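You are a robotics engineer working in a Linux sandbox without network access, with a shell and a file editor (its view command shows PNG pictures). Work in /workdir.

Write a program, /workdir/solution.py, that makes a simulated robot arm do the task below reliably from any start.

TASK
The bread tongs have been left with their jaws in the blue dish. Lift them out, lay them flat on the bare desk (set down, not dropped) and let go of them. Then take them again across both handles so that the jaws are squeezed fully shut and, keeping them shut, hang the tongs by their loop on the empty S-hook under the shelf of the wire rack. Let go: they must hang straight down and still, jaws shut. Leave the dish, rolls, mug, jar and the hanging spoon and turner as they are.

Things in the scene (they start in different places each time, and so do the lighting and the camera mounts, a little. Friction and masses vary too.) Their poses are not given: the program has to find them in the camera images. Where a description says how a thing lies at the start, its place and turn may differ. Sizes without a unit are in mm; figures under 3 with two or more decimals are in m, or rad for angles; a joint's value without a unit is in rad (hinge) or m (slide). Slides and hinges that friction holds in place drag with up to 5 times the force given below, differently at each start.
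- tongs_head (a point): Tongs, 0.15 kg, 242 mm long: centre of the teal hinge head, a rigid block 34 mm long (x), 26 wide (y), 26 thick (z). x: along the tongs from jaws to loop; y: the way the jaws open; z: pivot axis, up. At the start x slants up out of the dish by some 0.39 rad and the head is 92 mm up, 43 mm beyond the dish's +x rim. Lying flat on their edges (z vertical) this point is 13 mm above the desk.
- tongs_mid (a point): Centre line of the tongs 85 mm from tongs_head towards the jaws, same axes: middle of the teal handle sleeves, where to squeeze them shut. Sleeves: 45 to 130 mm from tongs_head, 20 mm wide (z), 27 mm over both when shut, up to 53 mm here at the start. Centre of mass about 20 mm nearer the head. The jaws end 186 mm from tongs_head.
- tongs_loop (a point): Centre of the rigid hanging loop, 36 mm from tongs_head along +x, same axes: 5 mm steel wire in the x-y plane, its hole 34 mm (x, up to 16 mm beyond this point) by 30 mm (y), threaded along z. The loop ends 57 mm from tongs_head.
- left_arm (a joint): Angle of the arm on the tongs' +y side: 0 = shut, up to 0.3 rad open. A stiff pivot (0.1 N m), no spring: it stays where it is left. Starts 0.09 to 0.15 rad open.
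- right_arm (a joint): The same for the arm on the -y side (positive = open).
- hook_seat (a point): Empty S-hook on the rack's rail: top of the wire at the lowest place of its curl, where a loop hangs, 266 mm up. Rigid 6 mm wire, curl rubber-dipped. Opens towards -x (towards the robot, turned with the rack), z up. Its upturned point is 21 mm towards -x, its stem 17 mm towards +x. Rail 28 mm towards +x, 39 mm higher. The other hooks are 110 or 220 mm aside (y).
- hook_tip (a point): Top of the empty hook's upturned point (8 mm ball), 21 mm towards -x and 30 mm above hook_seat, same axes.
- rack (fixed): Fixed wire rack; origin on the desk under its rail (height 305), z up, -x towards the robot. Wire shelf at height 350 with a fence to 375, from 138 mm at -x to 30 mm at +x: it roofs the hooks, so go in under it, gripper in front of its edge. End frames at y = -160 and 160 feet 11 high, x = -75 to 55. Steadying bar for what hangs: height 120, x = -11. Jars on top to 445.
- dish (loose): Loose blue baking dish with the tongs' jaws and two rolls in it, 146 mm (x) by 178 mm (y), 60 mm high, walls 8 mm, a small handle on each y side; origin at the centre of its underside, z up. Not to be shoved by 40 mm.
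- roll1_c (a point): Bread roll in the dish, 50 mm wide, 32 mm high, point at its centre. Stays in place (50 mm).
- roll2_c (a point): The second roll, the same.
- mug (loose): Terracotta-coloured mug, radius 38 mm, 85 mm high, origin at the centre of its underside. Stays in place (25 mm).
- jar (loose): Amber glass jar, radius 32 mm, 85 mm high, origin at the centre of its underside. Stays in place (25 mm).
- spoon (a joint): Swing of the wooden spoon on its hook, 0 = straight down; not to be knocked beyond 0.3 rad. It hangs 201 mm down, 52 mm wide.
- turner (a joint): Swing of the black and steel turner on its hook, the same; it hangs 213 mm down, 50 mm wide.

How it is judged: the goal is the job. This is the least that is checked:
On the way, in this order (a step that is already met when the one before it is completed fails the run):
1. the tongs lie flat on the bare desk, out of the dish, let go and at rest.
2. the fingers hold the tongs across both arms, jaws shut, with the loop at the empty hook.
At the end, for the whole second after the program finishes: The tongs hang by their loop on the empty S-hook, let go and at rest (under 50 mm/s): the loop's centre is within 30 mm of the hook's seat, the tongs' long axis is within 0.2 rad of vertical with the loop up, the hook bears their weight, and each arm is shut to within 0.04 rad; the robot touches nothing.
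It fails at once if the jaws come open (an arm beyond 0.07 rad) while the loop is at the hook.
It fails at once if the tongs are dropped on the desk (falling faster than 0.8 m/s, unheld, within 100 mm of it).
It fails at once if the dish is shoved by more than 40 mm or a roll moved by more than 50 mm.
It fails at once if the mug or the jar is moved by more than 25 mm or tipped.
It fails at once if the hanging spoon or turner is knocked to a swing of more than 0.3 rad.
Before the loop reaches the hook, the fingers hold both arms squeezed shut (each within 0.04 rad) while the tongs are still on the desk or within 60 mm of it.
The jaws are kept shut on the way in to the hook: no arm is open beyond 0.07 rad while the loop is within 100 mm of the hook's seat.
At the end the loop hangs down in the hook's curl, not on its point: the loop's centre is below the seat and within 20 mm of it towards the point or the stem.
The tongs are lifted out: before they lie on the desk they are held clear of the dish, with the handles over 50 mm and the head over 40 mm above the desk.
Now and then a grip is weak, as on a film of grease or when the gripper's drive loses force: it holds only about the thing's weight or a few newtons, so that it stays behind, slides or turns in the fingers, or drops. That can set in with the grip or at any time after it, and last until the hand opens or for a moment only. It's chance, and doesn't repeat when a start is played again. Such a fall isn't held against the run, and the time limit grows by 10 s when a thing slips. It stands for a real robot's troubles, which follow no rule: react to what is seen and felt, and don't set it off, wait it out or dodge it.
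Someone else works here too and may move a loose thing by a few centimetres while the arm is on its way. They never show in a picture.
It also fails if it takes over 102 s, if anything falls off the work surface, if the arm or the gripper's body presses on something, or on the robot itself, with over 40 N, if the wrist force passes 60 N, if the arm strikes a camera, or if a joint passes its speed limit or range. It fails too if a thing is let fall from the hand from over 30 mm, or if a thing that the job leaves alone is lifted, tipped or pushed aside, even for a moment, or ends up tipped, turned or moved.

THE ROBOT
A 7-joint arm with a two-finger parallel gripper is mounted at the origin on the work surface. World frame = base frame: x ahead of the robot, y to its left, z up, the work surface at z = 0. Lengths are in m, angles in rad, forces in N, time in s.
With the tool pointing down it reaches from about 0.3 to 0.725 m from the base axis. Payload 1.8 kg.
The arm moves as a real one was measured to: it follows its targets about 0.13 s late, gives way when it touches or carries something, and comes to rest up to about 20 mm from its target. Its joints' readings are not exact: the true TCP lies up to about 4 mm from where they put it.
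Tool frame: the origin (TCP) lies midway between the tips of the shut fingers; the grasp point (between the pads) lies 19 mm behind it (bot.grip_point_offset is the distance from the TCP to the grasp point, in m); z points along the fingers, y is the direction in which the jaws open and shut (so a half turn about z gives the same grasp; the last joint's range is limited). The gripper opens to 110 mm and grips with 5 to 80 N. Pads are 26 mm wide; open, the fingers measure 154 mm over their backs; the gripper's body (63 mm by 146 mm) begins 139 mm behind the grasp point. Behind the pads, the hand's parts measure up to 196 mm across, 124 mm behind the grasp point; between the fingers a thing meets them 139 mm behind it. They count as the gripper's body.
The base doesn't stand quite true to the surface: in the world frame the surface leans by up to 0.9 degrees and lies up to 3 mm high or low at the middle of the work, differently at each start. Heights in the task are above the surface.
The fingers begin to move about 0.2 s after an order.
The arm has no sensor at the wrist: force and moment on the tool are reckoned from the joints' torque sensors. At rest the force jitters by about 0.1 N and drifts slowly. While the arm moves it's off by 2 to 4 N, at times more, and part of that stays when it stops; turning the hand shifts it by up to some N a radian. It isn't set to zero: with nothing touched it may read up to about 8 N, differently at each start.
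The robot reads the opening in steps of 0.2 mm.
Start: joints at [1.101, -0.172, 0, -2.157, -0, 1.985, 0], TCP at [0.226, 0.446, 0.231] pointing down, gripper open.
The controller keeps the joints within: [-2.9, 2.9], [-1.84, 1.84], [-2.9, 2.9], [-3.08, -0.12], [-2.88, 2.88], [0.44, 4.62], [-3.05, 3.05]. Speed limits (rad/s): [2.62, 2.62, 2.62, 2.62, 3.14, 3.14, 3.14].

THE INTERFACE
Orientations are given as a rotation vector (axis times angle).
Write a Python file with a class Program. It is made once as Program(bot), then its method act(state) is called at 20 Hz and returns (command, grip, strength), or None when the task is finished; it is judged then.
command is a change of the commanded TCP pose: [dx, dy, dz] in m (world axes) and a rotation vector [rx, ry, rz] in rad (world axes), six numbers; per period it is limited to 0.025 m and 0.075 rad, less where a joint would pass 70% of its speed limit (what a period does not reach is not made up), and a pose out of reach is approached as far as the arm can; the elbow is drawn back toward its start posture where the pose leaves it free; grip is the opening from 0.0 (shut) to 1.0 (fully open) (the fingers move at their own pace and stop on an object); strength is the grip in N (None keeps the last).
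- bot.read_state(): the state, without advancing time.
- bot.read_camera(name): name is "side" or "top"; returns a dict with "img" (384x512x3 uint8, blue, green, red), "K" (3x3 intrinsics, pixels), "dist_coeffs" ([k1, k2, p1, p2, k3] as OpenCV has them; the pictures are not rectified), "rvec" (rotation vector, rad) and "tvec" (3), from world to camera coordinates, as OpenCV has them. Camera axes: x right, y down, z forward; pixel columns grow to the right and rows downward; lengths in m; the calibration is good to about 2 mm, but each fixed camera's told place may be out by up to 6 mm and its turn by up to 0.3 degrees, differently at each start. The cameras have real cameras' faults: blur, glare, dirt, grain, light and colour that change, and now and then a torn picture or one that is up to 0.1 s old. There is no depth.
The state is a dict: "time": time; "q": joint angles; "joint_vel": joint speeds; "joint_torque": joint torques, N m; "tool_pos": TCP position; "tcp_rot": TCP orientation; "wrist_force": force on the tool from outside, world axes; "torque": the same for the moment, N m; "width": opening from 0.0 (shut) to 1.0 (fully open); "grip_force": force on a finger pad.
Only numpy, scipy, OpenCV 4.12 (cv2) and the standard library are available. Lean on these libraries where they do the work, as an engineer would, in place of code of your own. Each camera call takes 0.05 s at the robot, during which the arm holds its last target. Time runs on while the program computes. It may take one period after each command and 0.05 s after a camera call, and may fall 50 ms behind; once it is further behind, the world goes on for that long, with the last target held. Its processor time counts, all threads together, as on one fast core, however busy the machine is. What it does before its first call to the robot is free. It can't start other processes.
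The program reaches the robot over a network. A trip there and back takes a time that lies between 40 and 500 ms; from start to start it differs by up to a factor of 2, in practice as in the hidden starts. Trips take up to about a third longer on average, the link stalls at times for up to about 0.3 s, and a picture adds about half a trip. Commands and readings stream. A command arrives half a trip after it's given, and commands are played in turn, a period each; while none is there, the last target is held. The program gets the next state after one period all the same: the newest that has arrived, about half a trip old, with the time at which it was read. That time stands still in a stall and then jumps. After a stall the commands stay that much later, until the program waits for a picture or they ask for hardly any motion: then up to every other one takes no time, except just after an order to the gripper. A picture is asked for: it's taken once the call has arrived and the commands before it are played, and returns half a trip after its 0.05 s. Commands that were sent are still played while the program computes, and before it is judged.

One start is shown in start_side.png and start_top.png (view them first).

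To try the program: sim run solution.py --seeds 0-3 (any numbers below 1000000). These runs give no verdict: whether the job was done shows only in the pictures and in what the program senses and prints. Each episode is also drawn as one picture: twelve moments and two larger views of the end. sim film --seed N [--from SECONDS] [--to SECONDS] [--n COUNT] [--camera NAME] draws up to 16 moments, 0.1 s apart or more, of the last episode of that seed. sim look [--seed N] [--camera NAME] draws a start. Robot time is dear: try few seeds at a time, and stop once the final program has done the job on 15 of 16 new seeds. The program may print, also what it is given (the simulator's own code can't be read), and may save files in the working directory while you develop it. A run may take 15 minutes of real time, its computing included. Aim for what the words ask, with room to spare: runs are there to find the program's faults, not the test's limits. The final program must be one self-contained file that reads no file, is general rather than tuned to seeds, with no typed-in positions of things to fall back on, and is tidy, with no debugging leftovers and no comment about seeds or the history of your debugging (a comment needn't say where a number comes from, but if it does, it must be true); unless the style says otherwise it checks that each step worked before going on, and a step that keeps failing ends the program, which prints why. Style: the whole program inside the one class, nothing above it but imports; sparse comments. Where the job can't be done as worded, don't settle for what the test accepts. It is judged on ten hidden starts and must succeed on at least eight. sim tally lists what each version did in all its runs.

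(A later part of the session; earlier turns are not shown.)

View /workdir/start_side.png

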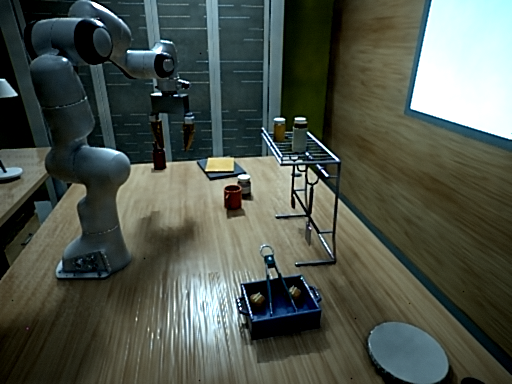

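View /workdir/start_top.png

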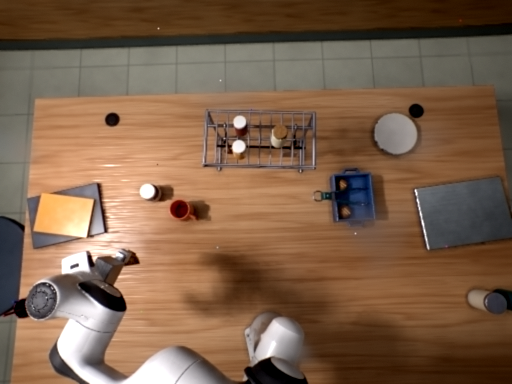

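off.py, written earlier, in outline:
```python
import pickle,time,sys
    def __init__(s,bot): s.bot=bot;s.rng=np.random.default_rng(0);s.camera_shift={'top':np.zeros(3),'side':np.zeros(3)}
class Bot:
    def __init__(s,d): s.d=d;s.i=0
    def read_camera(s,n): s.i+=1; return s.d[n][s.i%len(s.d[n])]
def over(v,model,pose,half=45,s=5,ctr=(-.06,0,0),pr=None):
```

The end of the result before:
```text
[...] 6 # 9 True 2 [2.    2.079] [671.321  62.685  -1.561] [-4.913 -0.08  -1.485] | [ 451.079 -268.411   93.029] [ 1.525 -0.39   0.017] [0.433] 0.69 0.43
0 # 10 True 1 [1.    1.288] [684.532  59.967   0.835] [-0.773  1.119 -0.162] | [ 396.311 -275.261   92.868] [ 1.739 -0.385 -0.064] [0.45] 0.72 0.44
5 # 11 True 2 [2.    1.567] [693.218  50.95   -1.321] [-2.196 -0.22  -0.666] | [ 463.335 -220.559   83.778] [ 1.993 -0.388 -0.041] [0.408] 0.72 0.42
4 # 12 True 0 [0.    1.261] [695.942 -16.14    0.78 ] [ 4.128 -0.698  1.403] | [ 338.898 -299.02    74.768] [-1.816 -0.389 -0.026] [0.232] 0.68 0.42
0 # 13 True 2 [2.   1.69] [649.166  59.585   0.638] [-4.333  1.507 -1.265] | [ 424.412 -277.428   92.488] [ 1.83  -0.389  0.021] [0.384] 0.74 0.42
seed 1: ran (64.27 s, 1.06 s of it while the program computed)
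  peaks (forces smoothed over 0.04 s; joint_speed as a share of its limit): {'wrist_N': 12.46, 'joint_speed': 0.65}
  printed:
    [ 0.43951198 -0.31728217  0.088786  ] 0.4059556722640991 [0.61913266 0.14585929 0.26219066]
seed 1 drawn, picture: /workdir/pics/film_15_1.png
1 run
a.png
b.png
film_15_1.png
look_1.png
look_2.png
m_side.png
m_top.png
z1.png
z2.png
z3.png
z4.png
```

View /workdir/pics/film_15_1.png

```bash
cd /workdir; cp data/exp.pkl data/exp1.pkl; cat > o3.py <<'E'
from off import *
log,pics=pickle.load(open('data/exp1.pkl','rb'))
last=None
for i,(tag,st,g,tr) in enumerate(log):
    if i%(3 if tag in('creep','close') else 8)==0 or i+1==len(log) or log[i+1][0]!=tag:
        R=Program.turn(*st['tcp_rot'])
        print(f"{tag:8s}{st['time']:6.2f}",np.round((st['tool_pos']-g[1])*1e3,1),np.round(Program.between(g[0],R)*1e3),'trim',np.round(tr[:3]*1e3,1),'z',round(st['tool_pos'][2]*1e3,1),'F',st['wrist_force'].round(1),st['torque'].round(2),round(st['width']*110,1),round(st['grip_force'],1))
print(np.min([l[1]['q'] for l in log],0),np.max([l[1]['q'] for l in log],0))
ims=[]
for tag,vs,st in pics:
    for v in vs: ims.append(over(v,None,(np.eye(3),st['tool_pos']),50,4,(0,0,0)))
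sheet(ims,6);print([p[0] for p in pics])
E
python3 o3.py
```

View /workdir/pics/a.png

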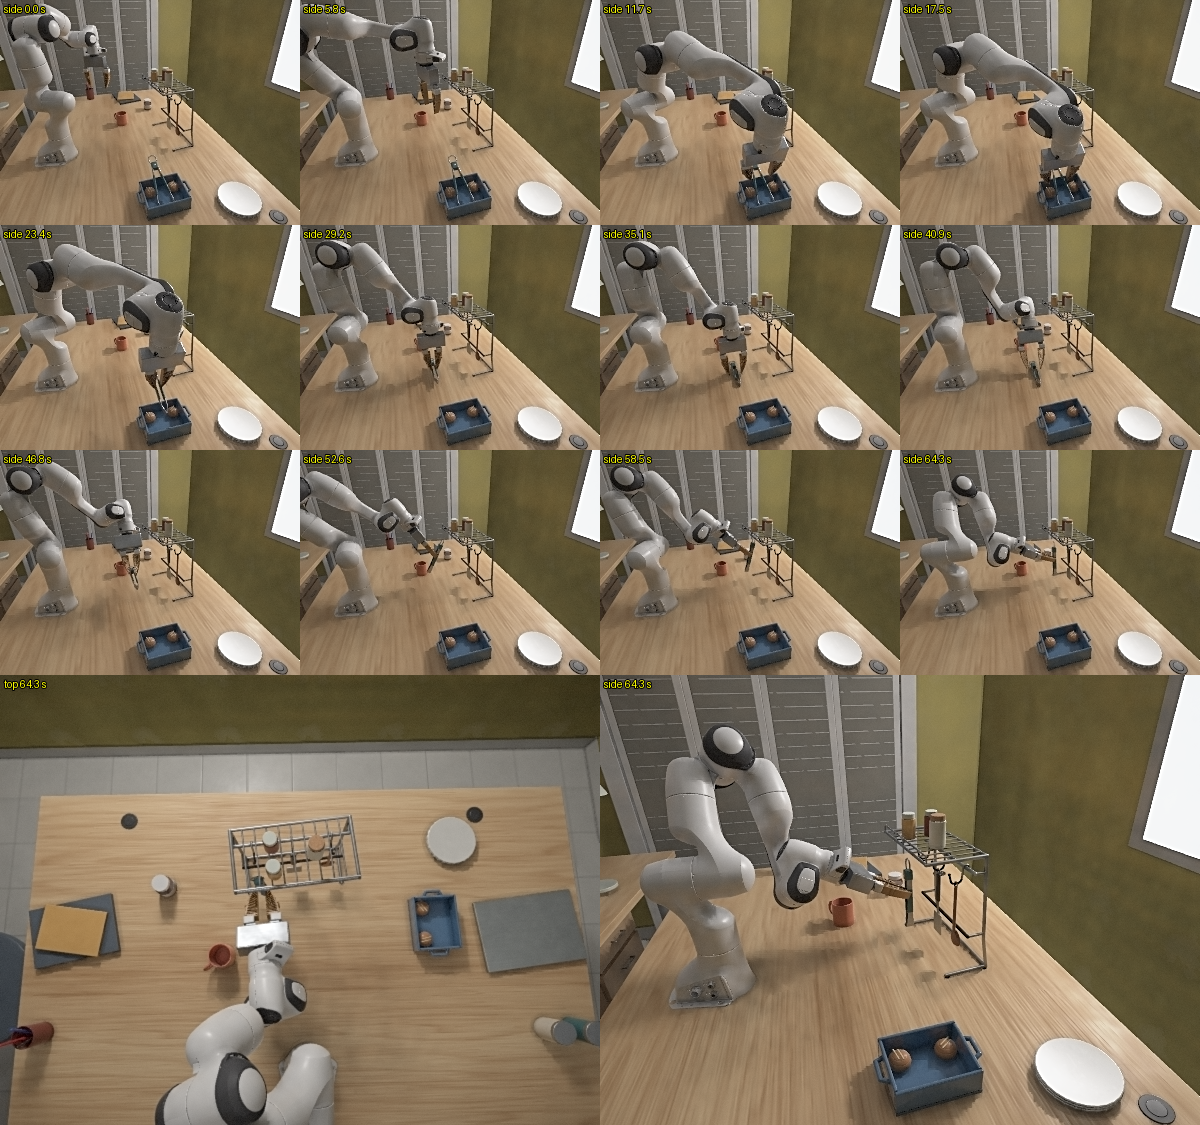

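```text
up        0.00 [-0.8  1.1 -0.5] [0. 0. 0.] trim [0. 0. 0.] z 230.7 F [-0.2 -2.2 -0.5] [-0.09  0.03 -0.11] 110.1 0.0
up        2.62 [-38.7  58.4 -29.2] [-0.  2. -6.] trim [0. 0. 0.] z 231.0 F [-0.5  0.1 -1.7] [ 0.04  0.19 -0.09] 110.1 0.0
up        3.02 [-32.2  64.4 -30.9] [ -0.  13. -13.] trim [0. 0. 0.] z 264.9 F [ 1.4 -1.3  0.6] [-0.   -0.14 -0.13] 110.1 0.0
up        3.17 [-16.4  39.9 -17.7] [  6.  12. -16.] trim [0. 0. 0.] z 282.3 F [ 0.5 -2.4 -0.4] [-0.21 -0.05 -0.1 ] 110.1 0.0
mid       3.42 [-1.7 29.7 -2.4] [16. 10. 63.] trim [0. 0. 0.] z 297.6 F [ 0.7 -1.9  0. ] [-0.22 -0.07 -0.04] 110.1 0.0
mid       3.82 [-6.7 91.  -4.6] [  6.  17. 301.] trim [0. 0. 0.] z 295.4 F [-0.1  0.8 -1.8] [ 0.06  0.07 -0.02] 110.1 0.0
mid       4.22 [-4.3 91.6 -1.1] [  8.  15. 335.] trim [0. 0. 0.] z 298.9 F [-2.2 -2.  -1.4] [-0.09  0.14 -0.1 ] 110.1 0.0
mid       4.62 [-0.  44.7 -1.5] [ 15.   7. 177.] trim [0. 0. 0.] z 298.5 F [-3.2 -3.2 -0.9] [-0.15  0.13 -0.23] 110.1 0.0
mid       4.67 [ 0.9 35.6 -1.7] [ 16.   7. 143.] trim [0. 0. 0.] z 298.3 F [-2.4 -1.4 -1.4] [-0.1   0.12 -0.07] 110.1 0.0
hover     5.02 [ 0.3 15.9  4.6] [  5.  19. -35.] trim [0. 0. 0.] z 298.1 F [-2.6 -2.4 -0. ] [-0.1   0.03 -0.22] 110.1 0.0
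hover     5.42 [-4.9 44.3 16.7] [ -28.   47. -154.] trim [0. 0. 0.] z 289.9 F [-2.7 -1.7 -0.2] [ 0.01  0.08 -0.25] 110.1 0.0
hover     5.82 [-8.  59.2 24.2] [ -27.   54. -218.] trim [0. 0. 0.] z 267.8 F [-2.5 -1.6 -1.2] [-0.16  0.24 -0.15] 110.1 0.0
hover     6.22 [-15.7  64.3  25.4] [ -43.   44. -238.] trim [0. 0. 0.] z 235.1 F [-1.6 -2.1 -0.6] [-0.39  0.28 -0.12] 110.1 0.0
hover     6.62 [-17.4  70.6  25.9] [ -19.   28. -234.] trim [0. 0. 0.] z 202.4 F [-1.  -1.7 -1. ] [-0.61  0.37 -0.07] 110.1 0.0
hover     7.02 [-12.5  56.6  26.1] [ -32.    9. -205.] trim [0. 0. 0.] z 174.9 F [ 0.4 -3.1 -1.6] [-0.86  0.34 -0.18] 110.1 0.0
hover     7.42 [-10.5  33.2   9.8] [ -41.   28. -123.] trim [0. 0. 0.] z 141.3 F [-0.3 -1.5 -1.7] [-0.96  0.12  0.01] 110.1 0.0
hover     7.67 [-7.6 15.7 -0.3] [-25.  20. -60.] trim [0. 0. 0.] z 127.8 F [ 1.7 -1.6 -1.4] [-1.01  0.07 -0.16] 110.1 0.0
rest      7.82 [-2.8  7.3 -4.1] [-12.   7. -32.] trim [0. 0. 0.] z 124.0 F [ 0.9 -1.7 -0.9] [-1.01  0.05 -0.09] 110.1 0.0
rest      8.22 [ 4.6  3.7 -5.8] [  2. -12.  -8.] trim [0. 0. 0.] z 122.3 F [ 1.5 -0.6 -0.8] [-0.99  0.08 -0.13] 110.1 0.0
rest      8.62 [ 3.5  3.6 -7.8] [ 10. -12.   9.] trim [0. 0. 0.] z 120.3 F [ 0.4 -0.9 -0.7] [-1.    0.06 -0.05] 110.1 0.0
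rest      8.67 [ 3.4  3.6 -7.9] [ 11. -12.  10.] trim [0. 0. 0.] z 120.1 F [ 0.4 -1.1 -0.5] [-0.97  0.06 -0.05] 110.1 0.0
trim      9.02 [ 3.   3.6 -8. ] [14. -8. 10.] trim [-1.9 -2.1  4.6] z 120.1 F [ 0.7 -1.2 -1.3] [-1.03  0.06 -0.07] 110.1 0.0
trim      9.42 [ 1.3  1.5 -1.9] [ 8. -3.  5.] trim [-3.2 -3.6  7.7] z 126.2 F [ 0.8 -0.8 -1.8] [-1.08  0.08 -0.08] 110.1 0.0
trim      9.82 [0.1 0.8 1.1] [5. 0. 1.] trim [-3.5 -4.2  7.5] z 129.2 F [ 0.8 -0.7 -0.4] [-0.95  0.03 -0.06] 110.1 0.0
trim     10.17 [ 0.5 -0.2  0.7] [2. 1. 0.] trim [-3.7 -4.4  6.9] z 128.7 F [ 1.2 -1.3 -0.7] [-0.97  0.04 -0.11] 110.1 0.0
down     10.22 [ 0.5 -0.4  0.8] [2. 1. 0.] trim [-3.7 -4.4  6.9] z 128.7 F [ 1.5 -1.5 -1.2] [-1.    0.06 -0.14] 110.1 0.0
down     11.06 [ 1.7 -6.8 15. ] [-1. -1.  0.] trim [-3.7 -4.4  6.9] z 128.4 F [ 2.1 -0.6 -1. ] [-1.01  0.07 -0.18] 90.5 0.0
down     11.46 [  3.3 -10.5  20.7] [-2. -3. -1.] trim [-3.7 -4.4  6.9] z 112.0 F [ 1.4 -1.6 -0.2] [-0.92  0.04 -0.14] 76.9 0.0
down     11.81 [ 3.3 -5.9 10.3] [-0. -2. -0.] trim [-3.7 -4.4  6.9] z 92.1 F [ 0.5 -1.9 -1.7] [-1.02  0.06 -0.08] 76.9 0.0
rest     11.86 [ 3.2 -5.   8.2] [ 0. -1. -0.] trim [-3.7 -4.4  6.9] z 90.0 F [ 1.1 -2.5 -1.2] [-0.99  0.05 -0.15] 76.9 0.0
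rest     12.26 [ 2.8 -2.3  2.3] [ 1. -1. -0.] trim [-3.7 -4.4  6.9] z 84.1 F [ 1.4 -2.  -0.7] [-0.95  0.05 -0.15] 76.9 0.0
rest     12.41 [ 2.7 -2.5  2.4] [ 1. -2. -1.] trim [-3.7 -4.4  6.9] z 84.2 F [ 1.3 -2.1 -0.4] [-0.94  0.05 -0.14] 76.9 0.0
trim     12.66 [ 2.8 -2.5  2.4] [ 1. -2. -1.] trim [-4.8 -3.4  6. ] z 84.2 F [ 1.  -1.7  0.1] [-0.9   0.03 -0.13] 76.9 0.0
trim     13.06 [ 2.2 -2.   0.7] [ 1. -1. -0.] trim [-6.4 -1.9  4.9] z 82.5 F [ 1.4 -1.7 -0.2] [-0.93  0.04 -0.15] 76.9 0.0
trim     13.41 [ 1.  -0.8 -0.5] [ 1. -0. -0.] trim [-7.2 -1.1  5. ] z 81.3 F [ 1.4 -1.7 -0.1] [-0.91  0.04 -0.15] 76.9 0.0
creep    13.46 [ 0.9 -0.8 -0.2] [ 1. -0. -0.] trim [-7.2 -1.1  5. ] z 81.3 F [ 1.7 -1.1  0.1] [-0.9   0.03 -0.16] 76.9 0.0
creep    14.05 [ 0.2 -0.4  1.3] [ 1. -0. -0.] trim [-7.2 -1.1  5. ] z 81.9 F [ 1.8 -0.7 -1.2] [-1.    0.06 -0.15] 76.9 0.0
creep    14.20 [ 0.2 -0.7  1.9] [ 0. -0. -0.] trim [-7.2 -1.1  5. ] z 81.6 F [ 2.  -0.5 -1.1] [-1.    0.07 -0.18] 76.9 0.0
creep    14.35 [ 0.2 -0.7  2. ] [ 0. -0. -0.] trim [-7.2 -1.1  5. ] z 80.8 F [ 1.3 -1.  -1. ] [-1.    0.06 -0.11] 76.9 0.0
creep    14.50 [ 0.2 -0.6  2. ] [ 0. -0. -0.] trim [-7.2 -1.1  5. ] z 79.9 F [ 0.6 -0.8 -1.7] [-1.05  0.06 -0.06] 76.9 0.0
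creep    14.65 [ 0.1 -0.6  2. ] [ 1. -0. -0.] trim [-7.2 -1.1  5. ] z 79.0 F [ 1.1 -0.4 -1.4] [-1.03  0.07 -0.09] 76.9 0.0
creep    14.80 [ 0.1 -0.5  2.1] [ 1. -0. -0.] trim [-7.2 -1.1  5. ] z 78.2 F [ 1.3 -0.8 -1.2] [-1.    0.07 -0.12] 76.9 0.0
creep    14.95 [ 0.1 -0.5  2.1] [ 1. -0. -0.] trim [-7.2 -1.1  5. ] z 77.3 F [ 0.7 -0.3 -1.1] [-1.    0.05 -0.05] 76.9 0.0
creep    15.10 [ 0.1 -0.4  2.2] [ 1. -0. -0.] trim [-7.2 -1.1  5. ] z 76.5 F [ 0.7 -1.8 -0.8] [-0.96  0.04 -0.09] 76.9 0.0
creep    15.25 [ 0.  -0.4  2.2] [ 1. -1. -0.] trim [-7.2 -1.1  5. ] z 75.6 F [ 1.  -1.5 -1.7] [-1.04  0.08 -0.1 ] 76.9 0.0
creep    15.40 [ 0.  -0.4  2.3] [ 1. -1. -0.] trim [-7.2 -1.1  5. ] z 74.8 F [ 1.1 -1.3 -1.5] [-1.02  0.07 -0.11] 76.9 0.0
creep    15.55 [-0.  -0.3  2.4] [ 1. -1. -0.] trim [-7.2 -1.1  5. ] z 73.9 F [ 1.1 -1.6 -1.7] [-1.05  0.08 -0.12] 76.9 0.0
creep    15.70 [-0.  -0.3  2.4] [ 1. -1. -0.] trim [-7.2 -1.1  5. ] z 73.1 F [ 0.5 -1.9 -1.6] [-1.03  0.08 -0.08] 76.9 0.0
creep    15.85 [-0.1 -0.3  2.5] [ 0. -1. -0.] trim [-7.2 -1.1  5. ] z 72.3 F [ 0.1 -1.3 -1.9] [-1.07  0.07 -0.02] 76.9 0.0
creep    16.00 [-0.1 -0.2  2.5] [ 0. -1. -0.] trim [-7.2 -1.1  5. ] z 71.4 F [-0.4 -1.6 -1.5] [-1.03  0.05  0.  ] 76.9 0.0
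creep    16.15 [-0.1 -0.2  2.6] [ 0. -1. -0.] trim [-7.2 -1.1  5. ] z 70.6 F [-0.  -2.3 -1.3] [-1.01  0.05 -0.04] 76.9 0.0
creep    16.30 [-0.2 -0.1  2.7] [ 0. -1. -1.] trim [-7.2 -1.1  5. ] z 69.7 F [-0.1 -1.3 -1. ] [-0.99  0.04 -0.01] 76.9 0.0
creep    16.45 [-0.2 -0.1  2.7] [ 0. -1. -1.] trim [-7.2 -1.1  5. ] z 68.9 F [ 0.4 -1.8 -0.8] [-0.98  0.04 -0.06] 76.9 0.0
creep    16.60 [-0.3 -0.1  2.8] [ 0. -1. -1.] trim [-7.2 -1.1  5. ] z 68.0 F [ 0.2 -1.3 -0.6] [-0.94  0.04 -0.04] 76.9 0.0
creep    16.75 [-0.3 -0.   2.9] [ 0. -1. -1.] trim [-7.2 -1.1  5. ] z 67.2 F [-0.2 -1.4 -0.3] [-0.93  0.03 -0.  ] 76.9 0.0
creep    16.90 [-0.3  0.   2.9] [ 0. -1. -1.] trim [-7.2 -1.1  5. ] z 66.4 F [ 0.3 -1.3 -0.8] [-0.97  0.04 -0.04] 76.9 0.0
creep    17.05 [-0.3  0.1  3. ] [ 0. -1. -1.] trim [-7.2 -1.1  5. ] z 65.6 F [ 0.3 -1.5 -0.3] [-0.93  0.04 -0.05] 76.9 0.0
creep    17.20 [-0.4  0.1  3.1] [ 0. -1. -1.] trim [-7.2 -1.1  5. ] z 64.7 F [ 0.3 -0.5 -0.5] [-0.96  0.04 -0.02] 76.9 0.0
creep    17.35 [-0.5  0.1  3.1] [ 0. -1. -1.] trim [-7.2 -1.1  5. ] z 63.9 F [ 0.9 -1.1 -1.1] [-1.    0.06 -0.08] 76.9 0.0
creep    17.50 [-0.5  0.2  3.2] [ 0. -1. -1.] trim [-7.2 -1.1  5. ] z 63.1 F [ 1.1 -1.2 -1. ] [-0.99  0.05 -0.11] 76.9 0.0
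creep    17.65 [-0.5  0.2  3.3] [-0. -1. -1.] trim [-7.2 -1.1  5. ] z 62.3 F [ 0.8 -1.1 -1.1] [-1.    0.06 -0.08] 76.9 0.0
creep    17.80 [-0.6  0.3  3.4] [-0. -1. -1.] trim [-7.2 -1.1  5. ] z 61.4 F [ 0.7 -0.  -0.5] [-0.95  0.04 -0.05] 76.9 0.0
creep    17.85 [-0.6  0.3  3.4] [-0. -1. -1.] trim [-7.2 -1.1  5. ] z 61.2 F [ 1.3  0.1 -0.6] [-0.96  0.06 -0.09] 76.9 0.0
rest     17.90 [-0.6  0.4  3.1] [-0. -1. -1.] trim [-7.2 -1.1  5. ] z 60.9 F [ 1.2 -0.2 -0.6] [-0.95  0.05 -0.1 ] 76.9 0.0
rest     18.30 [-0.7  1.3  1.6] [ 0. -1. -1.] trim [-7.2 -1.1  5. ] z 59.4 F [ 1.1 -1.5 -0.5] [-0.93  0.04 -0.11] 76.9 0.0
rest     18.55 [-0.8  1.2  1.6] [-0. -1. -1.] trim [-7.2 -1.1  5. ] z 59.4 F [ 0.8 -1.6 -0.4] [-0.94  0.04 -0.09] 76.9 0.0
close    19.14 [-0.7  1.2  1.6] [-0. -1. -1.] trim [-7.2 -1.1  5. ] z 59.4 F [ 0.9 -1.8 -0.4] [-0.94  0.04 -0.11] 76.9 0.0
close    19.29 [-0.7  1.2  1.6] [-0. -1. -1.] trim [-7.2 -1.1  5. ] z 59.4 F [ 1.  -1.8 -0.5] [-0.93  0.05 -0.11] 76.9 0.0
close    19.44 [-0.7  1.2  1.6] [-0. -1. -1.] trim [-7.2 -1.1  5. ] z 59.4 F [ 1.  -1.8 -0.5] [-0.94  0.05 -0.11] 57.1 0.0
close    19.59 [-0.7  0.6  1.5] [-2. -1. -1.] trim [-7.2 -1.1  5. ] z 59.3 F [ 0.9 -2.   0.2] [-0.8   0.1  -0.11] 24.4 39.9
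close    19.74 [-0.7  0.6  1.5] [-2. -1. -1.] trim [-7.2 -1.1  5. ] z 59.3 F [ 0.6 -1.9  0.2] [-0.8   0.12 -0.09] 24.4 39.9
close    19.89 [-0.7  0.6  1.5] [-2. -1. -1.] trim [-7.2 -1.1  5. ] z 59.3 F [ 0.6 -1.9 -0. ] [-0.81  0.13 -0.09] 24.4 39.9
close    20.04 [-0.7  0.6  1.5] [-2. -1. -1.] trim [-7.2 -1.1  5. ] z 59.3 F [ 0.5 -2.  -0. ] [-0.82  0.13 -0.08] 24.4 39.9
close    20.19 [-0.7  0.6  1.5] [-2. -1. -1.] trim [-7.2 -1.1  5. ] z 59.3 F [ 0.5 -2.  -0.1] [-0.83  0.13 -0.07] 24.4 39.9
close    20.34 [-0.7  0.6  1.5] [-2. -1. -1.] trim [-7.2 -1.1  5. ] z 59.3 F [ 0.5 -1.9 -0.3] [-0.84  0.15 -0.07] 24.4 39.9
close    20.49 [-0.7  0.6  1.5] [-2. -1. -1.] trim [-7.2 -1.1  5. ] z 59.3 F [ 0.5 -2.  -0.3] [-0.85  0.14 -0.08] 24.4 39.9
lift     21.18 [-0.7  0.6 -6.6] [-2. -1. -1.] trim [-7.2 -1.1  5. ] z 59.3 F [ 0.6 -2.3 -0.3] [-0.86  0.15 -0.1 ] 24.4 39.9
lift     21.58 [  1.    0.6 -36.9] [-6. -4. -3.] trim [-7.2 -1.1  5. ] z 64.9 F [ 2.4 -0.7 -3.4] [-1.04  0.08 -0.21] 24.4 39.9
lift     21.98 [ -0.2   0.8 -37.9] [-12.  -8.  -4.] trim [-7.2 -1.1  5. ] z 106.1 F [ 0.9 -1.7 -4.7] [-1.36  0.14 -0.11] 24.4 39.9
lift     22.38 [ -0.3   1.1 -20. ] [-12.  -9.  -3.] trim [-7.2 -1.1  5. ] z 147.4 F [ 1.7 -0.8 -2.3] [-1.14  0.1  -0.15] 24.4 39.9
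lift     22.43 [ -0.2   1.1 -16.7] [-12.  -9.  -3.] trim [-7.2 -1.1  5. ] z 151.1 F [ 0.2 -0.7 -3.1] [-1.23  0.1  -0.01] 24.4 39.9
rest     22.78 [ 0.1  0.5 -4.9] [-13. -10.  -3.] trim [-7.2 -1.1  5. ] z 162.8 F [ 1.7 -0.6 -2.7] [-1.2   0.1  -0.15] 24.4 39.9
rest     23.13 [-0.1  0.6 -4.9] [-12.  -9.  -3.] trim [-7.2 -1.1  5. ] z 162.8 F [ 1.4 -0.1 -2.6] [-1.18  0.09 -0.12] 24.4 39.9
carry    23.18 [ 0.   0.  -4.9] [-12.  -9.  -3.] trim [-7.2 -1.1  5. ] z 162.8 F [ 1.4 -0.1 -2.5] [-1.16  0.09 -0.11] 24.4 39.9
carry    24.02 [  6.9 -39.5  -0.3] [39. -8. -1.] trim [-7.2 -1.1  5. ] z 163.0 F [ 1.  -1.4 -3. ] [-1.34  0.07 -0.08] 24.4 39.9
carry    24.43 [ 20.2 -75.6   5.1] [97. -2.  1.] trim [-7.2 -1.1  5. ] z 159.4 F [ 1.3 -2.7 -2.3] [-1.14  0.03 -0.15] 24.4 39.9
carry    24.82 [ 23.2 -72.5   8.9] [112.  11.   6.] trim [-7.2 -1.1  5. ] z 152.9 F [ 1.3 -0.4 -2.7] [-0.81 -0.   -0.11] 24.4 39.9
carry    25.23 [ 13.2 -46.7   5.9] [93. 26.  5.] trim [-7.2 -1.1  5. ] z 141.7 F [ 1.4  0.2 -3.1] [-0.45 -0.03 -0.12] 24.4 39.9
carry    25.57 [  0.4 -10.9   1.3] [44. 33.  2.] trim [-7.2 -1.1  5. ] z 134.3 F [ 1.6  1.1 -1.2] [-0.   -0.1  -0.14] 24.4 39.9
lower    25.62 [-1.3 -5.4  1. ] [36. 33.  2.] trim [-7.2 -1.1  5. ] z 133.7 F [ 1.3 -0.4 -2.7] [-0.12 -0.05 -0.14] 24.4 39.9
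lower    26.02 [-6.3  5.7 19.5] [ 5. 29. -0.] trim [-7.2 -1.1  5. ] z 129.8 F [ 2.  -1.3 -2.2] [-0.15 -0.11 -0.19] 24.4 39.9
lower    26.43 [-9.8  1.2 38.4] [-9. 14. -4.] trim [-7.2 -1.1  5. ] z 108.4 F [ 1.1 -1.1 -1.2] [-0.03 -0.04 -0.13] 24.4 39.9
lower    26.82 [-10.6   0.9  30.8] [-9. 16. -5.] trim [-7.2 -1.1  5. ] z 66.6 F [ 1.2  0.2 -1.6] [ 0.   -0.06 -0.1 ] 24.4 39.9
lower    27.07 [-10.6   1.   16.6] [-8. 19. -5.] trim [-7.2 -1.1  5. ] z 44.6 F [ 1.9 -1.2 -2. ] [-0.05 -0.09 -0.19] 24.4 39.9
rest     27.23 [-10.6   1.3   7.9] [-6. 21. -5.] trim [-7.2 -1.1  5. ] z 35.9 F [ 1.2 -0.5 -3.2] [-0.12 -0.05 -0.11] 24.4 39.9
rest     27.57 [-10.6   1.6   3.5] [-5. 23. -5.] trim [-7.2 -1.1  5. ] z 31.5 F [ 0.8  0.3 -2.5] [-0.09 -0.05 -0.06] 24.4 39.9
trim     27.62 [-10.5   1.7   3.6] [-5. 23. -5.] trim [-6.4 -1.3  4.7] z 31.6 F [ 0.8  0.2 -2.4] [-0.09 -0.06 -0.07] 24.4 39.9
trim     28.02 [-7.8  1.1  4.5] [-5. 15. -4.] trim [-0.2 -2.3  2.2] z 32.5 F [ 1.4 -0.2 -1.8] [-0.05 -0.05 -0.12] 24.4 39.9
trim     28.43 [-3.3  0.   1.9] [-3.  3. -3.] trim [ 2.9 -2.5 -0. ] z 29.9 F [ 1.5 -1.5 -2.1] [-0.1  -0.04 -0.16] 24.4 39.9
trim     28.57 [-2.6  0.   0.5] [-2.  2. -3.] trim [ 3.6 -2.5 -0.3] z 28.5 F [ 1.2 -1.  -2.2] [-0.11 -0.01 -0.12] 24.4 39.9
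creep    29.17 [-2.   0.3  0.4] [-0.  0. -1.] trim [ 3.6 -2.5 -0.3] z 27.1 F [ 1.8  0.  -3.1] [-0.14  0.01 -0.14] 24.4 39.9
creep    29.32 [-1.9  0.2  1.7] [-1.  0. -1.] trim [ 3.6 -2.5 -0.3] z 27.1 F [ 1.3 -0.  -2.8] [-0.13  0.01 -0.1 ] 24.4 39.9
creep    29.47 [-1.6  0.   2.5] [-1. -0.  0.] trim [ 3.6 -2.5 -0.3] z 26.6 F [ 1.6  0.1 -2.5] [-0.1  -0.01 -0.13] 24.4 39.9
creep    29.62 [-1.4 -0.1  2.7] [-1. -0.  1.] trim [ 3.6 -2.5 -0.3] z 25.4 F [ 1.6 -0.2 -2.1] [-0.08 -0.01 -0.14] 24.4 39.9
creep    29.77 [-1.4 -0.1  2.5] [-0. -0.  1.] trim [ 3.6 -2.5 -0.3] z 23.9 F [ 0.8 -0.8 -2.3] [-0.11  0.01 -0.09] 24.4 39.9
creep    29.92 [-1.3 -0.   2.4] [-0.  0.  1.] trim [ 3.6 -2.5 -0.3] z 22.5 F [ 1.1 -0.7 -2.4] [-0.11  0.01 -0.1 ] 24.4 39.9
creep    30.07 [-1.2 -0.   2.4] [-0.  0.  1.] trim [ 3.6 -2.5 -0.3] z 21.2 F [ 0.3 -0.7 -1.5] [-0.05  0.   -0.04] 24.4 39.9
creep    30.22 [-1.  -0.   2.5] [-0.  0.  1.] trim [ 3.6 -2.5 -0.3] z 20.0 F [ 1.   0.3 -2.3] [-0.09  0.01 -0.07] 24.4 39.9
creep    30.37 [-0.9 -0.1  2.5] [-0.  0.  1.] trim [ 3.6 -2.5 -0.3] z 18.7 F [ 1.   0.6 -2. ] [-0.04  0.   -0.06] 24.4 39.9
creep    30.52 [-0.8 -0.1  2.6] [-0.  1.  1.] trim [ 3.6 -2.5 -0.3] z 17.4 F [ 2.   1.4 -2. ] [-0.03 -0.03 -0.12] 24.4 39.9
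creep    30.67 [-0.7 -0.1  2.6] [-0.  1.  1.] trim [ 3.6 -2.5 -0.3] z 16.2 F [ 1.3  1.1 -2.3] [-0.06 -0.   -0.08] 24.4 39.9
creep    30.82 [-0.6 -0.1  2.6] [-0.  1.  1.] trim [ 3.6 -2.5 -0.3] z 14.9 F [ 1.9  0.4 -1.9] [-0.05 -0.02 -0.14] 24.4 39.9
creep    30.97 [-0.5 -0.1  2.7] [-0.  1.  1.] trim [ 3.6 -2.5 -0.3] z 13.6 F [ 1.9 -0.  -1.8] [-0.05 -0.03 -0.15] 24.4 39.9
creep    31.12 [-0.4 -0.1  2.7] [-0.  1.  1.] trim [ 3.6 -2.5 -0.3] z 12.3 F [ 1.4 -0.  -2.1] [-0.08 -0.01 -0.12] 24.4 39.9
creep    31.27 [-0.3 -0.2  2.7] [-0.  1.  1.] trim [ 3.6 -2.5 -0.3] z 11.0 F [ 1.1 -0.5 -1.7] [-0.05 -0.01 -0.1 ] 24.4 39.9
creep    31.42 [-0.2 -0.2  2.8] [-0.  1.  1.] trim [ 3.6 -2.5 -0.3] z 9.8 F [ 1.  -1.  -1.5] [-0.05 -0.01 -0.11] 24.4 39.9
creep    31.57 [-0.1 -0.2  2.8] [-0.  1.  1.] trim [ 3.6 -2.5 -0.3] z 8.5 F [ 0.3 -1.1 -1.7] [-0.06 -0.   -0.06] 24.4 39.9
creep    31.72 [ 0.1 -0.2  3. ] [-0.  1.  1.] trim [ 3.6 -2.5 -0.3] z 7.4 F [-0.9 -0.2  2.1] [ 0.    0.27 -0.  ] 24.4 39.9
creep    31.87 [ 0.8 -0.3  4.4] [-1. -1.  1.] trim [ 3.6 -2.5 -0.3] z 7.4 F [-0.8 -0.2 -0.1] [-0.03  0.14  0.03] 24.4 39.9
creep    32.02 [ 1.3 -0.4  5.6] [-1. -3.  1.] trim [ 3.6 -2.5 -0.3] z 7.4 F [-0.1  0.4  1. ] [ 0.01  0.19 -0.03] 24.4 39.9
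creep    32.17 [ 1.9 -0.5  6.9] [-2. -4.  1.] trim [ 3.6 -2.5 -0.3] z 7.3 F [-0.8  0.3  2. ] [0.01 0.27 0.01] 24.4 39.9
creep    32.32 [ 2.5 -0.6  8.2] [-2. -6.  1.] trim [ 3.6 -2.5 -0.3] z 7.3 F [-0.9 -0.2  3.2] [ 0.05  0.33 -0.02] 24.4 39.9
creep    32.47 [ 3.  -0.7  9.4] [-2. -8.  1.] trim [ 3.6 -2.5 -0.3] z 7.2 F [-1.2  0.2  4.7] [ 0.12  0.39 -0.  ] 24.4 39.9
creep    32.62 [ 3.6 -0.8 10.7] [-3. -9.  1.] trim [ 3.6 -2.5 -0.3] z 7.2 F [-1.9 -0.   5.7] [0.12 0.48 0.04] 24.4 39.9
creep    32.77 [ 4.1 -0.9 12. ] [ -3. -10.   1.] trim [ 3.6 -2.5 -0.3] z 7.2 F [-2.2  0.   7. ] [0.15 0.57 0.03] 24.4 39.9
creep    32.92 [ 4.6 -0.9 13.3] [ -3. -12.   1.] trim [ 3.6 -2.5 -0.3] z 7.1 F [-1.7  0.   7.7] [ 0.16  0.64 -0.02] 24.4 39.9
creep    33.02 [ 4.8 -0.9 14.1] [ -3. -13.   1.] trim [ 3.6 -2.5 -0.3] z 7.1 F [-2.3 -0.1  8.7] [0.2 0.7 0. ] 24.4 39.9
rest     33.27 [ 5.6 -1.  14.1] [ -4. -15.   1.] trim [ 3.6 -2.5 -0.3] z 7.1 F [-2.5  0.  10.1] [0.23 0.82 0.01] 24.4 39.9
rest     33.67 [ 5.7 -1.  14.1] [ -4. -15.   1.] trim [ 3.6 -2.5 -0.3] z 7.1 F [-2.7 -0.1 10. ] [0.23 0.85 0.02] 24.4 39.9
rest     33.72 [ 5.7 -1.  14.1] [ -4. -15.   1.] trim [ 3.6 -2.5 -0.3] z 7.1 F [-2.7 -0.1 10.1] [0.22 0.85 0.02] 24.4 39.9
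open     34.07 [ 5.7 -1.  14.1] [ -4. -15.   1.] trim [ 3.6 -2.5 -0.3] z 7.1 F [-2.7 -0.1 10.1] [0.2  0.85 0.01] 24.4 39.9
open     34.47 [ 5.  -0.9  6.3] [ -3. -12.   1.] trim [ 3.6 -2.5 -0.3] z -0.7 F [-2.5 -0.7 12.3] [ 0.14  1.27 -0.04] 66.0 5.9
open     34.72 [ 5.  -0.9  6.3] [ -3. -12.   1.] trim [ 3.6 -2.5 -0.3] z -0.7 F [-2.4 -0.6 12.3] [ 0.14  1.24 -0.04] 66.0 5.9
up       34.87 [ 5.  -0.9  2. ] [ -3. -12.   1.] trim [ 3.6 -2.5 -0.3] z -0.7 F [-2.3 -0.6 12.2] [ 0.14  1.23 -0.05] 66.0 5.9
up       35.27 [  5.   -0.8 -35.9] [ -3. -11.   1.] trim [ 3.6 -2.5 -0.3] z 0.9 F [ 0.4 -0.7 -0.2] [-0.04  0.02 -0.04] 66.0 0.0
up       35.67 [  7.1  -1.5 -46.4] [-4. -1.  1.] trim [ 3.6 -2.5 -0.3] z 35.4 F [ 1.6  0.4 -0.7] [-0.06 -0.03 -0.1 ] 66.0 0.0
up       35.92 [  7.8  -2.  -24.9] [-7. -7.  1.] trim [ 3.6 -2.5 -0.3] z 68.1 F [ 1.3 -1.3  0.8] [-0.02 -0.03 -0.14] 66.0 0.0
tilt     36.07 [  7.4  -3.6 -11.7] [ 14. -10.   1.] trim [ 3.6 -2.5 -0.3] z 80.8 F [ 1.4 -0.3 -0.4] [-0.1   0.02 -0.12] 66.0 0.0
tilt     36.47 [  7.6 -16.1  -2. ] [162. -10.   1.] trim [ 3.6 -2.5 -0.3] z 86.7 F [ 0.6 -2.  -0.4] [-0.08  0.02 -0.08] 66.0 0.0
tilt     36.87 [  3.9 -11.9   3.3] [163. -13.   4.] trim [ 3.6 -2.5 -0.3] z 87.6 F [ 1.1 -0.1  0.6] [ 0.64 -0.03 -0.06] 66.0 0.0
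tilt     37.12 [-3.  -7.3  1.1] [ 79. -14.   5.] trim [ 3.6 -2.5 -0.3] z 84.3 F [ 2.1  1.1 -1.1] [ 0.94 -0.05 -0.17] 66.0 0.0
rest     37.27 [-3.2 -2.8 -0.8] [ 28. -11.   4.] trim [ 3.6 -2.5 -0.3] z 82.4 F [ 0.9  1.7 -0.5] [ 1.12 -0.02 -0.06] 66.0 0.0
rest     37.62 [-0.7  0.6 -3.9] [ 8. -3.  2.] trim [ 3.6 -2.5 -0.3] z 79.3 F [ 1.5  1.1 -0.5] [ 1.12 -0.08 -0.06] 66.0 0.0
trim     37.67 [-0.5  0.3 -3.6] [ 8. -3.  2.] trim [ 3.6 -2.5  0. ] z 79.6 F [ 1.3  0.7 -0.6] [ 1.07 -0.07 -0.07] 66.0 0.0
trim     38.07 [-0.7 -0.3 -2.2] [ 6. -3.  1.] trim [ 4.  -2.3  1.9] z 81.0 F [ 1.4  1.6 -0.6] [ 1.14 -0.08 -0.06] 66.0 0.0
trim     38.47 [-0.5 -0.   0.1] [ 2. -2.  1.] trim [ 4.4 -2.3  2.5] z 83.3 F [ 2.4 -0.1 -0.9] [ 1.04 -0.13 -0.15] 66.0 0.0
trim     38.62 [-0.4  0.   0.4] [ 1. -2.  1.] trim [ 4.5 -2.3  2.4] z 83.6 F [ 2.3  0.5 -0.7] [ 1.09 -0.13 -0.14] 66.0 0.0
down     39.31 [-0.2  2.   3. ] [1. 0. 0.] trim [ 4.5 -2.3  2.4] z 83.2 F [ 2.4  1.  -0.1] [ 1.15 -0.16 -0.13] 66.0 0.0
down     39.71 [-0.4  5.3 15.1] [-7.  3. -2.] trim [ 4.5 -2.3  2.4] z 80.4 F [0.5 1.8 0.1] [ 1.21 -0.04 -0.  ] 66.0 0.0
down     40.11 [ 1.2  6.  22.4] [-16.   9.  -7.] trim [ 4.5 -2.3  2.4] z 66.9 F [1.7 1.7 0.1] [ 1.23 -0.15 -0.07] 66.0 0.0
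down     40.51 [ 2.4  5.3 20.5] [-17.  10.  -8.] trim [ 4.5 -2.3  2.4] z 45.1 F [ 1.3  1.3 -0.1] [ 1.22 -0.12 -0.06] 66.0 0.0
down     40.91 [ 2.4  1.6 13.9] [-18.  11.  -9.] trim [ 4.5 -2.3  2.4] z 26.3 F [2.3 1.3 1.1] [ 1.28 -0.22 -0.11] 66.0 0.0
down     41.06 [ 2.4 -0.6  9.9] [-18.  12.  -9.] trim [ 4.5 -2.3  2.4] z 21.2 F [1.7 1.9 0.1] [ 1.27 -0.15 -0.06] 66.0 0.0
rest     41.31 [ 2.  -2.7  5. ] [-17.  13. -10.] trim [ 4.5 -2.3  2.4] z 16.2 F [1.5 1.8 0.6] [ 1.3  -0.15 -0.05] 66.0 0.0
rest     41.56 [ 1.9 -2.4  4.6] [-17.  14. -10.] trim [ 4.5 -2.3  2.4] z 15.8 F [0.8 2.  0.9] [ 1.31 -0.11 -0.01] 66.0 0.0
trim     41.71 [ 1.9 -2.2  4.6] [-17.  13.  -9.] trim [ 4.2 -1.9  1.7] z 15.8 F [0.4 1.6 0.9] [ 1.29 -0.1  -0.01] 66.0 0.0
trim     42.11 [ 2.9 -1.7  3.7] [-14.  10.  -7.] trim [ 3.2 -1.1 -0. ] z 15.0 F [1.2 1.5 0.7] [ 1.26 -0.13 -0.04] 66.0 0.0
trim     42.26 [ 2.5 -1.4  2.7] [-11.   8.  -6.] trim [ 2.8 -0.9 -0.5] z 13.9 F [0.4 1.3 0.6] [ 1.23 -0.07 -0.01] 66.0 0.0
close    42.36 [ 2.2 -1.3  2. ] [-10.   8.  -5.] trim [ 2.8 -0.9 -0.5] z 13.2 F [0.9 1.3 0.6] [ 1.24 -0.11 -0.03] 66.0 0.0
close    42.51 [ 1.7 -1.   1.1] [-8.  7. -5.] trim [ 2.8 -0.9 -0.5] z 12.4 F [ 1.   1.8 -0. ] [ 1.21 -0.09 -0.03] 66.0 0.0
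close    42.66 [ 1.4 -1.   0.8] [-8.  7. -4.] trim [ 2.8 -0.9 -0.5] z 12.0 F [ 0.7  1.8 -0.2] [ 1.22 -0.07 -0.01] 61.2 0.0
close    42.81 [ 1.9 -0.9  0.8] [-8.  6. -3.] trim [ 2.8 -0.9 -0.5] z 12.0 F [0.8 0.2 0.5] [ 0.91 -0.06 -0.02] 24.2 40.0
close    42.96 [ 1.9 -0.9  0.8] [-8.  6. -3.] trim [ 2.8 -0.9 -0.5] z 12.0 F [0.2 0.3 0.2] [ 0.97 -0.04  0.  ] 24.2 40.0
close    43.11 [ 1.9 -0.9  0.8] [-8.  6. -3.] trim [ 2.8 -0.9 -0.5] z 12.1 F [0.2 0.3 0.1] [ 1.   -0.03 -0.01] 24.2 40.0
close    43.26 [ 1.9 -0.9  0.8] [-8.  6. -3.] trim [ 2.8 -0.9 -0.5] z 12.1 F [ 0.1  0.4 -0. ] [ 1.02 -0.02 -0.  ] 24.2 40.0
close    43.41 [ 1.9 -0.9  0.8] [-8.  6. -3.] trim [ 2.8 -0.9 -0.5] z 12.1 F [ 0.1  0.4 -0.1] [ 1.04 -0.02 -0.01] 24.2 40.0
close    43.56 [ 1.9 -0.9  0.8] [-8.  6. -3.] trim [ 2.8 -0.9 -0.5] z 12.1 F [ 0.2  0.4 -0.2] [ 1.05 -0.03 -0.01] 24.2 40.0
lift     44.15 [ 1.9 -0.9 -3.4] [-8.  6. -3.] trim [ 2.8 -0.9 -0.5] z 12.1 F [ 0.2  0.3 -0.4] [ 1.08 -0.01 -0.02] 24.2 40.0
lift     44.55 [  2.6  -0.7 -44. ] [-8.  3. -2.] trim [ 2.8 -0.9 -0.5] z 12.9 F [ 1.  -0.7 -4. ] [ 1.28 -0.01 -0.14] 24.2 40.0
lift     44.95 [  6.3  -2.1 -60.6] [-14.  -6.  -7.] trim [ 2.8 -0.9 -0.5] z 54.9 F [ 1.6  0.9 -1.2] [ 1.5  -0.13 -0.09] 24.2 40.0
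lift     45.35 [  7.5  -4.3 -39.3] [-19. -16.  -6.] trim [ 2.8 -0.9 -0.5] z 117.7 F [ 2.  1. -1.] [ 1.44 -0.11 -0.11] 24.2 40.0
lift     45.50 [  7.4  -5.  -26.3] [-19. -18.  -6.] trim [ 2.8 -0.9 -0.5] z 134.9 F [ 1.   1.1 -2.6] [ 1.35 -0.   -0.05] 24.2 40.0
rest     45.75 [  7.6  -5.3 -10.7] [-18. -20.  -5.] trim [ 2.8 -0.9 -0.5] z 150.5 F [ 1.1 -0.5 -1.1] [ 1.3  -0.03 -0.09] 24.2 40.0
rest     46.00 [ 7.2 -4.1 -9.8] [-18. -20.  -4.] trim [ 2.8 -0.9 -0.5] z 151.5 F [ 0.1  0.5 -1.9] [ 1.42  0.04 -0.02] 24.2 40.0
stage    46.59 [  6.6  -4.1 -10.1] [-24. -14.   7.] trim [ 2.8 -0.9 -0.5] z 151.3 F [-0.   0.1 -1.6] [ 1.4   0.04 -0.02] 24.2 40.0
stage    46.99 [  0.7 -13.9 -13.8] [-75.  51.  97.] trim [ 2.8 -0.9 -0.5] z 150.0 F [ 0.4  0.5 -0.9] [ 1.44 -0.03 -0.04] 24.2 40.0
stage    47.39 [ -4.1 -23.1 -13.9] [-123.  107.  169.] trim [ 2.8 -0.9 -0.5] z 154.0 F [-0.  -0.4 -1.6] [ 1.12  0.03 -0.03] 24.2 40.0
stage    47.79 [ -0.8 -26.1 -11.4] [-150.  130.  208.] trim [ 2.8 -0.9 -0.5] z 161.7 F [ 0.2 -0.5 -1. ] [ 0.81  0.11 -0.03] 24.2 40.0
stage    48.19 [  0.1 -26.3 -12.3] [-157.  137.  219.] trim [ 2.8 -0.9 -0.5] z 166.3 F [ 0.8 -2.2 -1.8] [ 0.4   0.42 -0.2 ] 24.2 40.0
stage    48.59 [  0.9 -25.6 -12.5] [-141.  124.  199.] trim [ 2.8 -0.9 -0.5] z 171.1 F [-2.3 -2.5 -1.3] [ 0.13  0.78 -0.15] 24.2 40.0
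stage    48.99 [  0.7 -16.9 -12.6] [-111.   95.  151.] trim [ 2.8 -0.9 -0.5] z 174.7 F [-3.  -3.1 -1.9] [ 0.02  1.14 -0.26] 24.2 40.0
stage    49.39 [  0.1  -2.2 -12.6] [-56.  51.  79.] trim [ 2.8 -0.9 -0.5] z 176.5 F [-3.5 -3.5 -3.6] [ 0.04  1.49 -0.33] 24.2 40.0
stage    49.44 [  0.2  -0.6 -12.5] [-49.  44.  67.] trim [ 2.8 -0.9 -0.5] z 176.6 F [-3.9 -2.5 -3.1] [ 0.02  1.46 -0.25] 24.2 40.0
rest     49.79 [  0.9   2.8 -12.3] [-25.  22.  26.] trim [ 2.8 -0.9 -0.5] z 176.8 F [-3.8 -3.2 -2.1] [ 0.01  1.42 -0.31] 24.2 40.0
rest     49.94 [  1.2   2.3 -12. ] [-24.  22.  23.] trim [ 2.8 -0.9 -0.5] z 177.0 F [-4.  -3.4 -1.8] [-0.01  1.39 -0.34] 24.2 40.0
trim     50.19 [  1.3   2.2 -11.9] [-23.  22.  22.] trim [ 2.3 -1.8  4.3] z 177.1 F [-4.2 -3.4 -2. ] [-0.    1.41 -0.34] 24.2 40.0
trim     50.59 [ 2.5  1.6 -5.6] [-12.   8.  10.] trim [ 1.  -3.1 10.1] z 183.5 F [-3.4 -3.6 -1.3] [-0.    1.38 -0.36] 24.2 40.0
trim     50.99 [ 2.2 -0.5  0.2] [-5. -8.  1.] trim [-0.5 -3.3 11.2] z 189.3 F [-3.6 -1.5 -2.7] [-0.03  1.55 -0.19] 24.2 40.0
trim     51.39 [ 1.7 -1.2  1.1] [ -3. -11.  -3.] trim [-1.7 -2.7 10.6] z 190.2 F [-3.9 -1.5 -3.6] [-0.02  1.61 -0.19] 24.2 40.0
trim     51.44 [ 1.7 -1.2  1.1] [ -3. -11.  -3.] trim [-1.8 -2.6 10.5] z 190.2 F [-3.9 -1.3 -3.5] [-0.03  1.6  -0.18] 24.2 40.0
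in       52.23 [-4.2 -1.9  0. ] [-2. -9. -4.] trim [-1.8 -2.6 10.5] z 189.8 F [-3.8 -1.4 -3.5] [-0.02  1.6  -0.17] 24.2 40.0
in       52.62 [-20.3  -3.7  -1.8] [ -2. -10.  -4.] trim [-1.8 -2.6 10.5] z 190.2 F [-4.1 -1.2 -3.5] [-0.01  1.62 -0.17] 24.2 40.0
in       53.02 [-29.6  -6.6   3.4] [  6. -17. -17.] trim [-1.8 -2.6 10.5] z 198.2 F [-4.2 -1.9 -3.1] [-0.02  1.6  -0.23] 24.2 40.0
in       53.42 [-27.5  -4.8   2.8] [ 22. -11. -28.] trim [-1.8 -2.6 10.5] z 200.0 F [-5.5 -1.6 -3.5] [-0.03  1.57 -0.24] 24.2 40.0
in       53.83 [-19.4  -2.8   2.9] [ 24.  -7. -28.] trim [-1.8 -2.6 10.5] z 201.3 F [-4.5 -2.7 -2.4] [-0.04  1.48 -0.31] 24.2 40.0
in       53.88 [-18.   -2.6   3. ] [ 23.  -6. -27.] trim [-1.8 -2.6 10.5] z 201.4 F [-5.4 -3.1 -2.9] [-0.02  1.51 -0.36] 24.2 40.0
rest     54.23 [-12.6  -1.4   2.8] [ 17.  -5. -19.] trim [-1.8 -2.6 10.5] z 201.2 F [-4.8 -1.2 -3.7] [-0.02  1.59 -0.19] 24.2 40.0
rest     54.62 [-11.7  -4.3   3.1] [ 10.  -6. -15.] trim [-1.8 -2.6 10.5] z 201.5 F [-4.1 -2.2 -3.8] [-0.    1.61 -0.26] 24.2 40.0
rest     54.88 [-11.2  -6.    3.3] [  7.  -7. -16.] trim [-1.8 -2.6 10.5] z 201.8 F [-3.7 -1.8 -3.8] [-0.    1.63 -0.22] 24.2 40.0
trim     55.02 [-10.9  -6.9   3.4] [  6.  -8. -17.] trim [ 0.8 -1.   9.7] z 201.9 F [-3.2 -0.7 -4.1] [-0.01  1.67 -0.11] 24.2 40.0
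trim     55.42 [-7.3 -6.5  3.1] [  0.  -7. -13.] trim [6.9 3.7 7.5] z 201.5 F [-4.3 -1.7 -3.1] [-0.02  1.57 -0.21] 24.2 40.0
trim     55.83 [-1.3 -1.5  0.3] [ 1. -1. -3.] trim [9.3 5.9 6.5] z 198.7 F [-4.2 -2.1 -3.4] [-0.01  1.56 -0.24] 24.2 40.0
trim     56.23 [ 0.8  0.4 -0.6] [1. 2. 0.] trim [9.2 6.1 6.8] z 197.8 F [-4.3 -0.9 -2.6] [-0.06  1.49 -0.15] 24.2 40.0
trim     56.38 [ 0.8  0.5 -0.5] [1. 2. 1.] trim [9. 6. 7.] z 198.0 F [-4.4 -1.  -2.8] [-0.06  1.51 -0.15] 24.2 40.0
upright  57.07 [-0.1  0.5  0.9] [-0. 11.  1.] trim [9. 6. 7.] z 198.3 F [-4.  -1.4 -3.3] [-0.03  1.57 -0.19] 24.2 40.0
upright  57.47 [-0.1  2.9  8.5] [-2. 41.  2.] trim [9. 6. 7.] z 200.5 F [-4.7 -2.  -2.7] [-0.03  1.53 -0.25] 24.2 40.0
upright  57.87 [-1.2  5.6 10.8] [ 3. 64.  6.] trim [9. 6. 7.] z 194.4 F [-4.1 -1.5 -3.2] [-0.08  1.7  -0.19] 24.2 40.0
upright  58.27 [-1.6  4.7 12.7] [-4. 71.  1.] trim [9. 6. 7.] z 186.1 F [-3.8 -0.4 -3.4] [-0.08  1.9  -0.09] 24.2 40.0
upright  58.67 [-2.5  5.9 12.1] [-7. 72.  0.] trim [9. 6. 7.] z 175.2 F [-3.6 -2.8 -3.2] [ 0.01  2.05 -0.26] 24.2 40.0
upright  59.07 [-3.5  4.5  8.9] [-18.  62.  -7.] trim [9. 6. 7.] z 162.9 F [-5.2 -3.  -3.8] [ 0.06  2.1  -0.33] 24.2 40.0
upright  59.47 [-3.1  3.2  7.6] [10. 51. -1.] trim [9. 6. 7.] z 155.3 F [-3.7 -2.2 -4.7] [-0.01  2.36 -0.22] 24.2 40.0
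upright  59.82 [-0.6  3.3  7.2] [16. 25. -7.] trim [9. 6. 7.] z 152.9 F [-4.3 -1.9 -5.4] [ 0.02  2.43 -0.2 ] 24.2 40.0
rest     59.87 [-0.2  3.2  6.1] [13. 21. -8.] trim [9. 6. 7.] z 151.9 F [-3.8 -2.  -4.8] [ 0.01  2.43 -0.2 ] 24.2 40.0
rest     60.27 [2.  1.8 1.5] [  0.   9. -12.] trim [9. 6. 7.] z 147.2 F [-5.9 -2.5 -4.6] [ 0.06  2.31 -0.27] 24.2 40.0
rest     60.67 [1.7 3.6 0.2] [ 5. 12. -9.] trim [9. 6. 7.] z 146.0 F [-5.  -2.6 -5.2] [ 0.08  2.39 -0.26] 24.2 40.0
rest     60.82 [ 1.9  2.9 -0. ] [  5.  12. -10.] trim [9. 6. 7.] z 145.7 F [-5.6 -2.8 -5.6] [ 0.09  2.38 -0.28] 24.2 40.0
trim     61.07 [ 2.7  1.6 -0.1] [  6.  12. -11.] trim [8.  5.1 7. ] z 145.6 F [-5.1 -2.2 -5. ] [ 0.04  2.37 -0.24] 24.2 40.0
trim     61.47 [3.1 2.2 1.2] [ 4.  3. -5.] trim [6.1 3.9 6.6] z 146.9 F [-5.6 -2.8 -5. ] [ 0.07  2.35 -0.29] 24.2 40.0
trim     61.87 [3.2 2.1 1.3] [-1. -3. -0.] trim [4.1 2.5 5.7] z 147.1 F [-5.2 -2.7 -4. ] [ 0.03  2.32 -0.27] 24.2 40.0
trim     62.27 [3.3 1.6 1.4] [-2. -5.  1.] trim [2.  1.3 4.9] z 147.1 F [-4.7 -2.2 -4.1] [ 0.01  2.35 -0.22] 24.2 40.0
trim     62.32 [3.4 1.6 1.4] [-2. -5.  1.] trim [1.8 1.2 4.8] z 147.1 F [-4.6 -2.3 -4.2] [ 0.01  2.36 -0.22] 24.2 40.0
[-1.587 -0.734 -0.856 -2.995 -0.768  1.674 -2.647] [ 1.101  0.554  1.995 -1.477  0.47   4.115  0.546]
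['hover', 'near', 'down', 'closed', 'lifted', 'low', 'hover2', 'closed2', 'lifted2', 'stage', 'front', 'upright']
```

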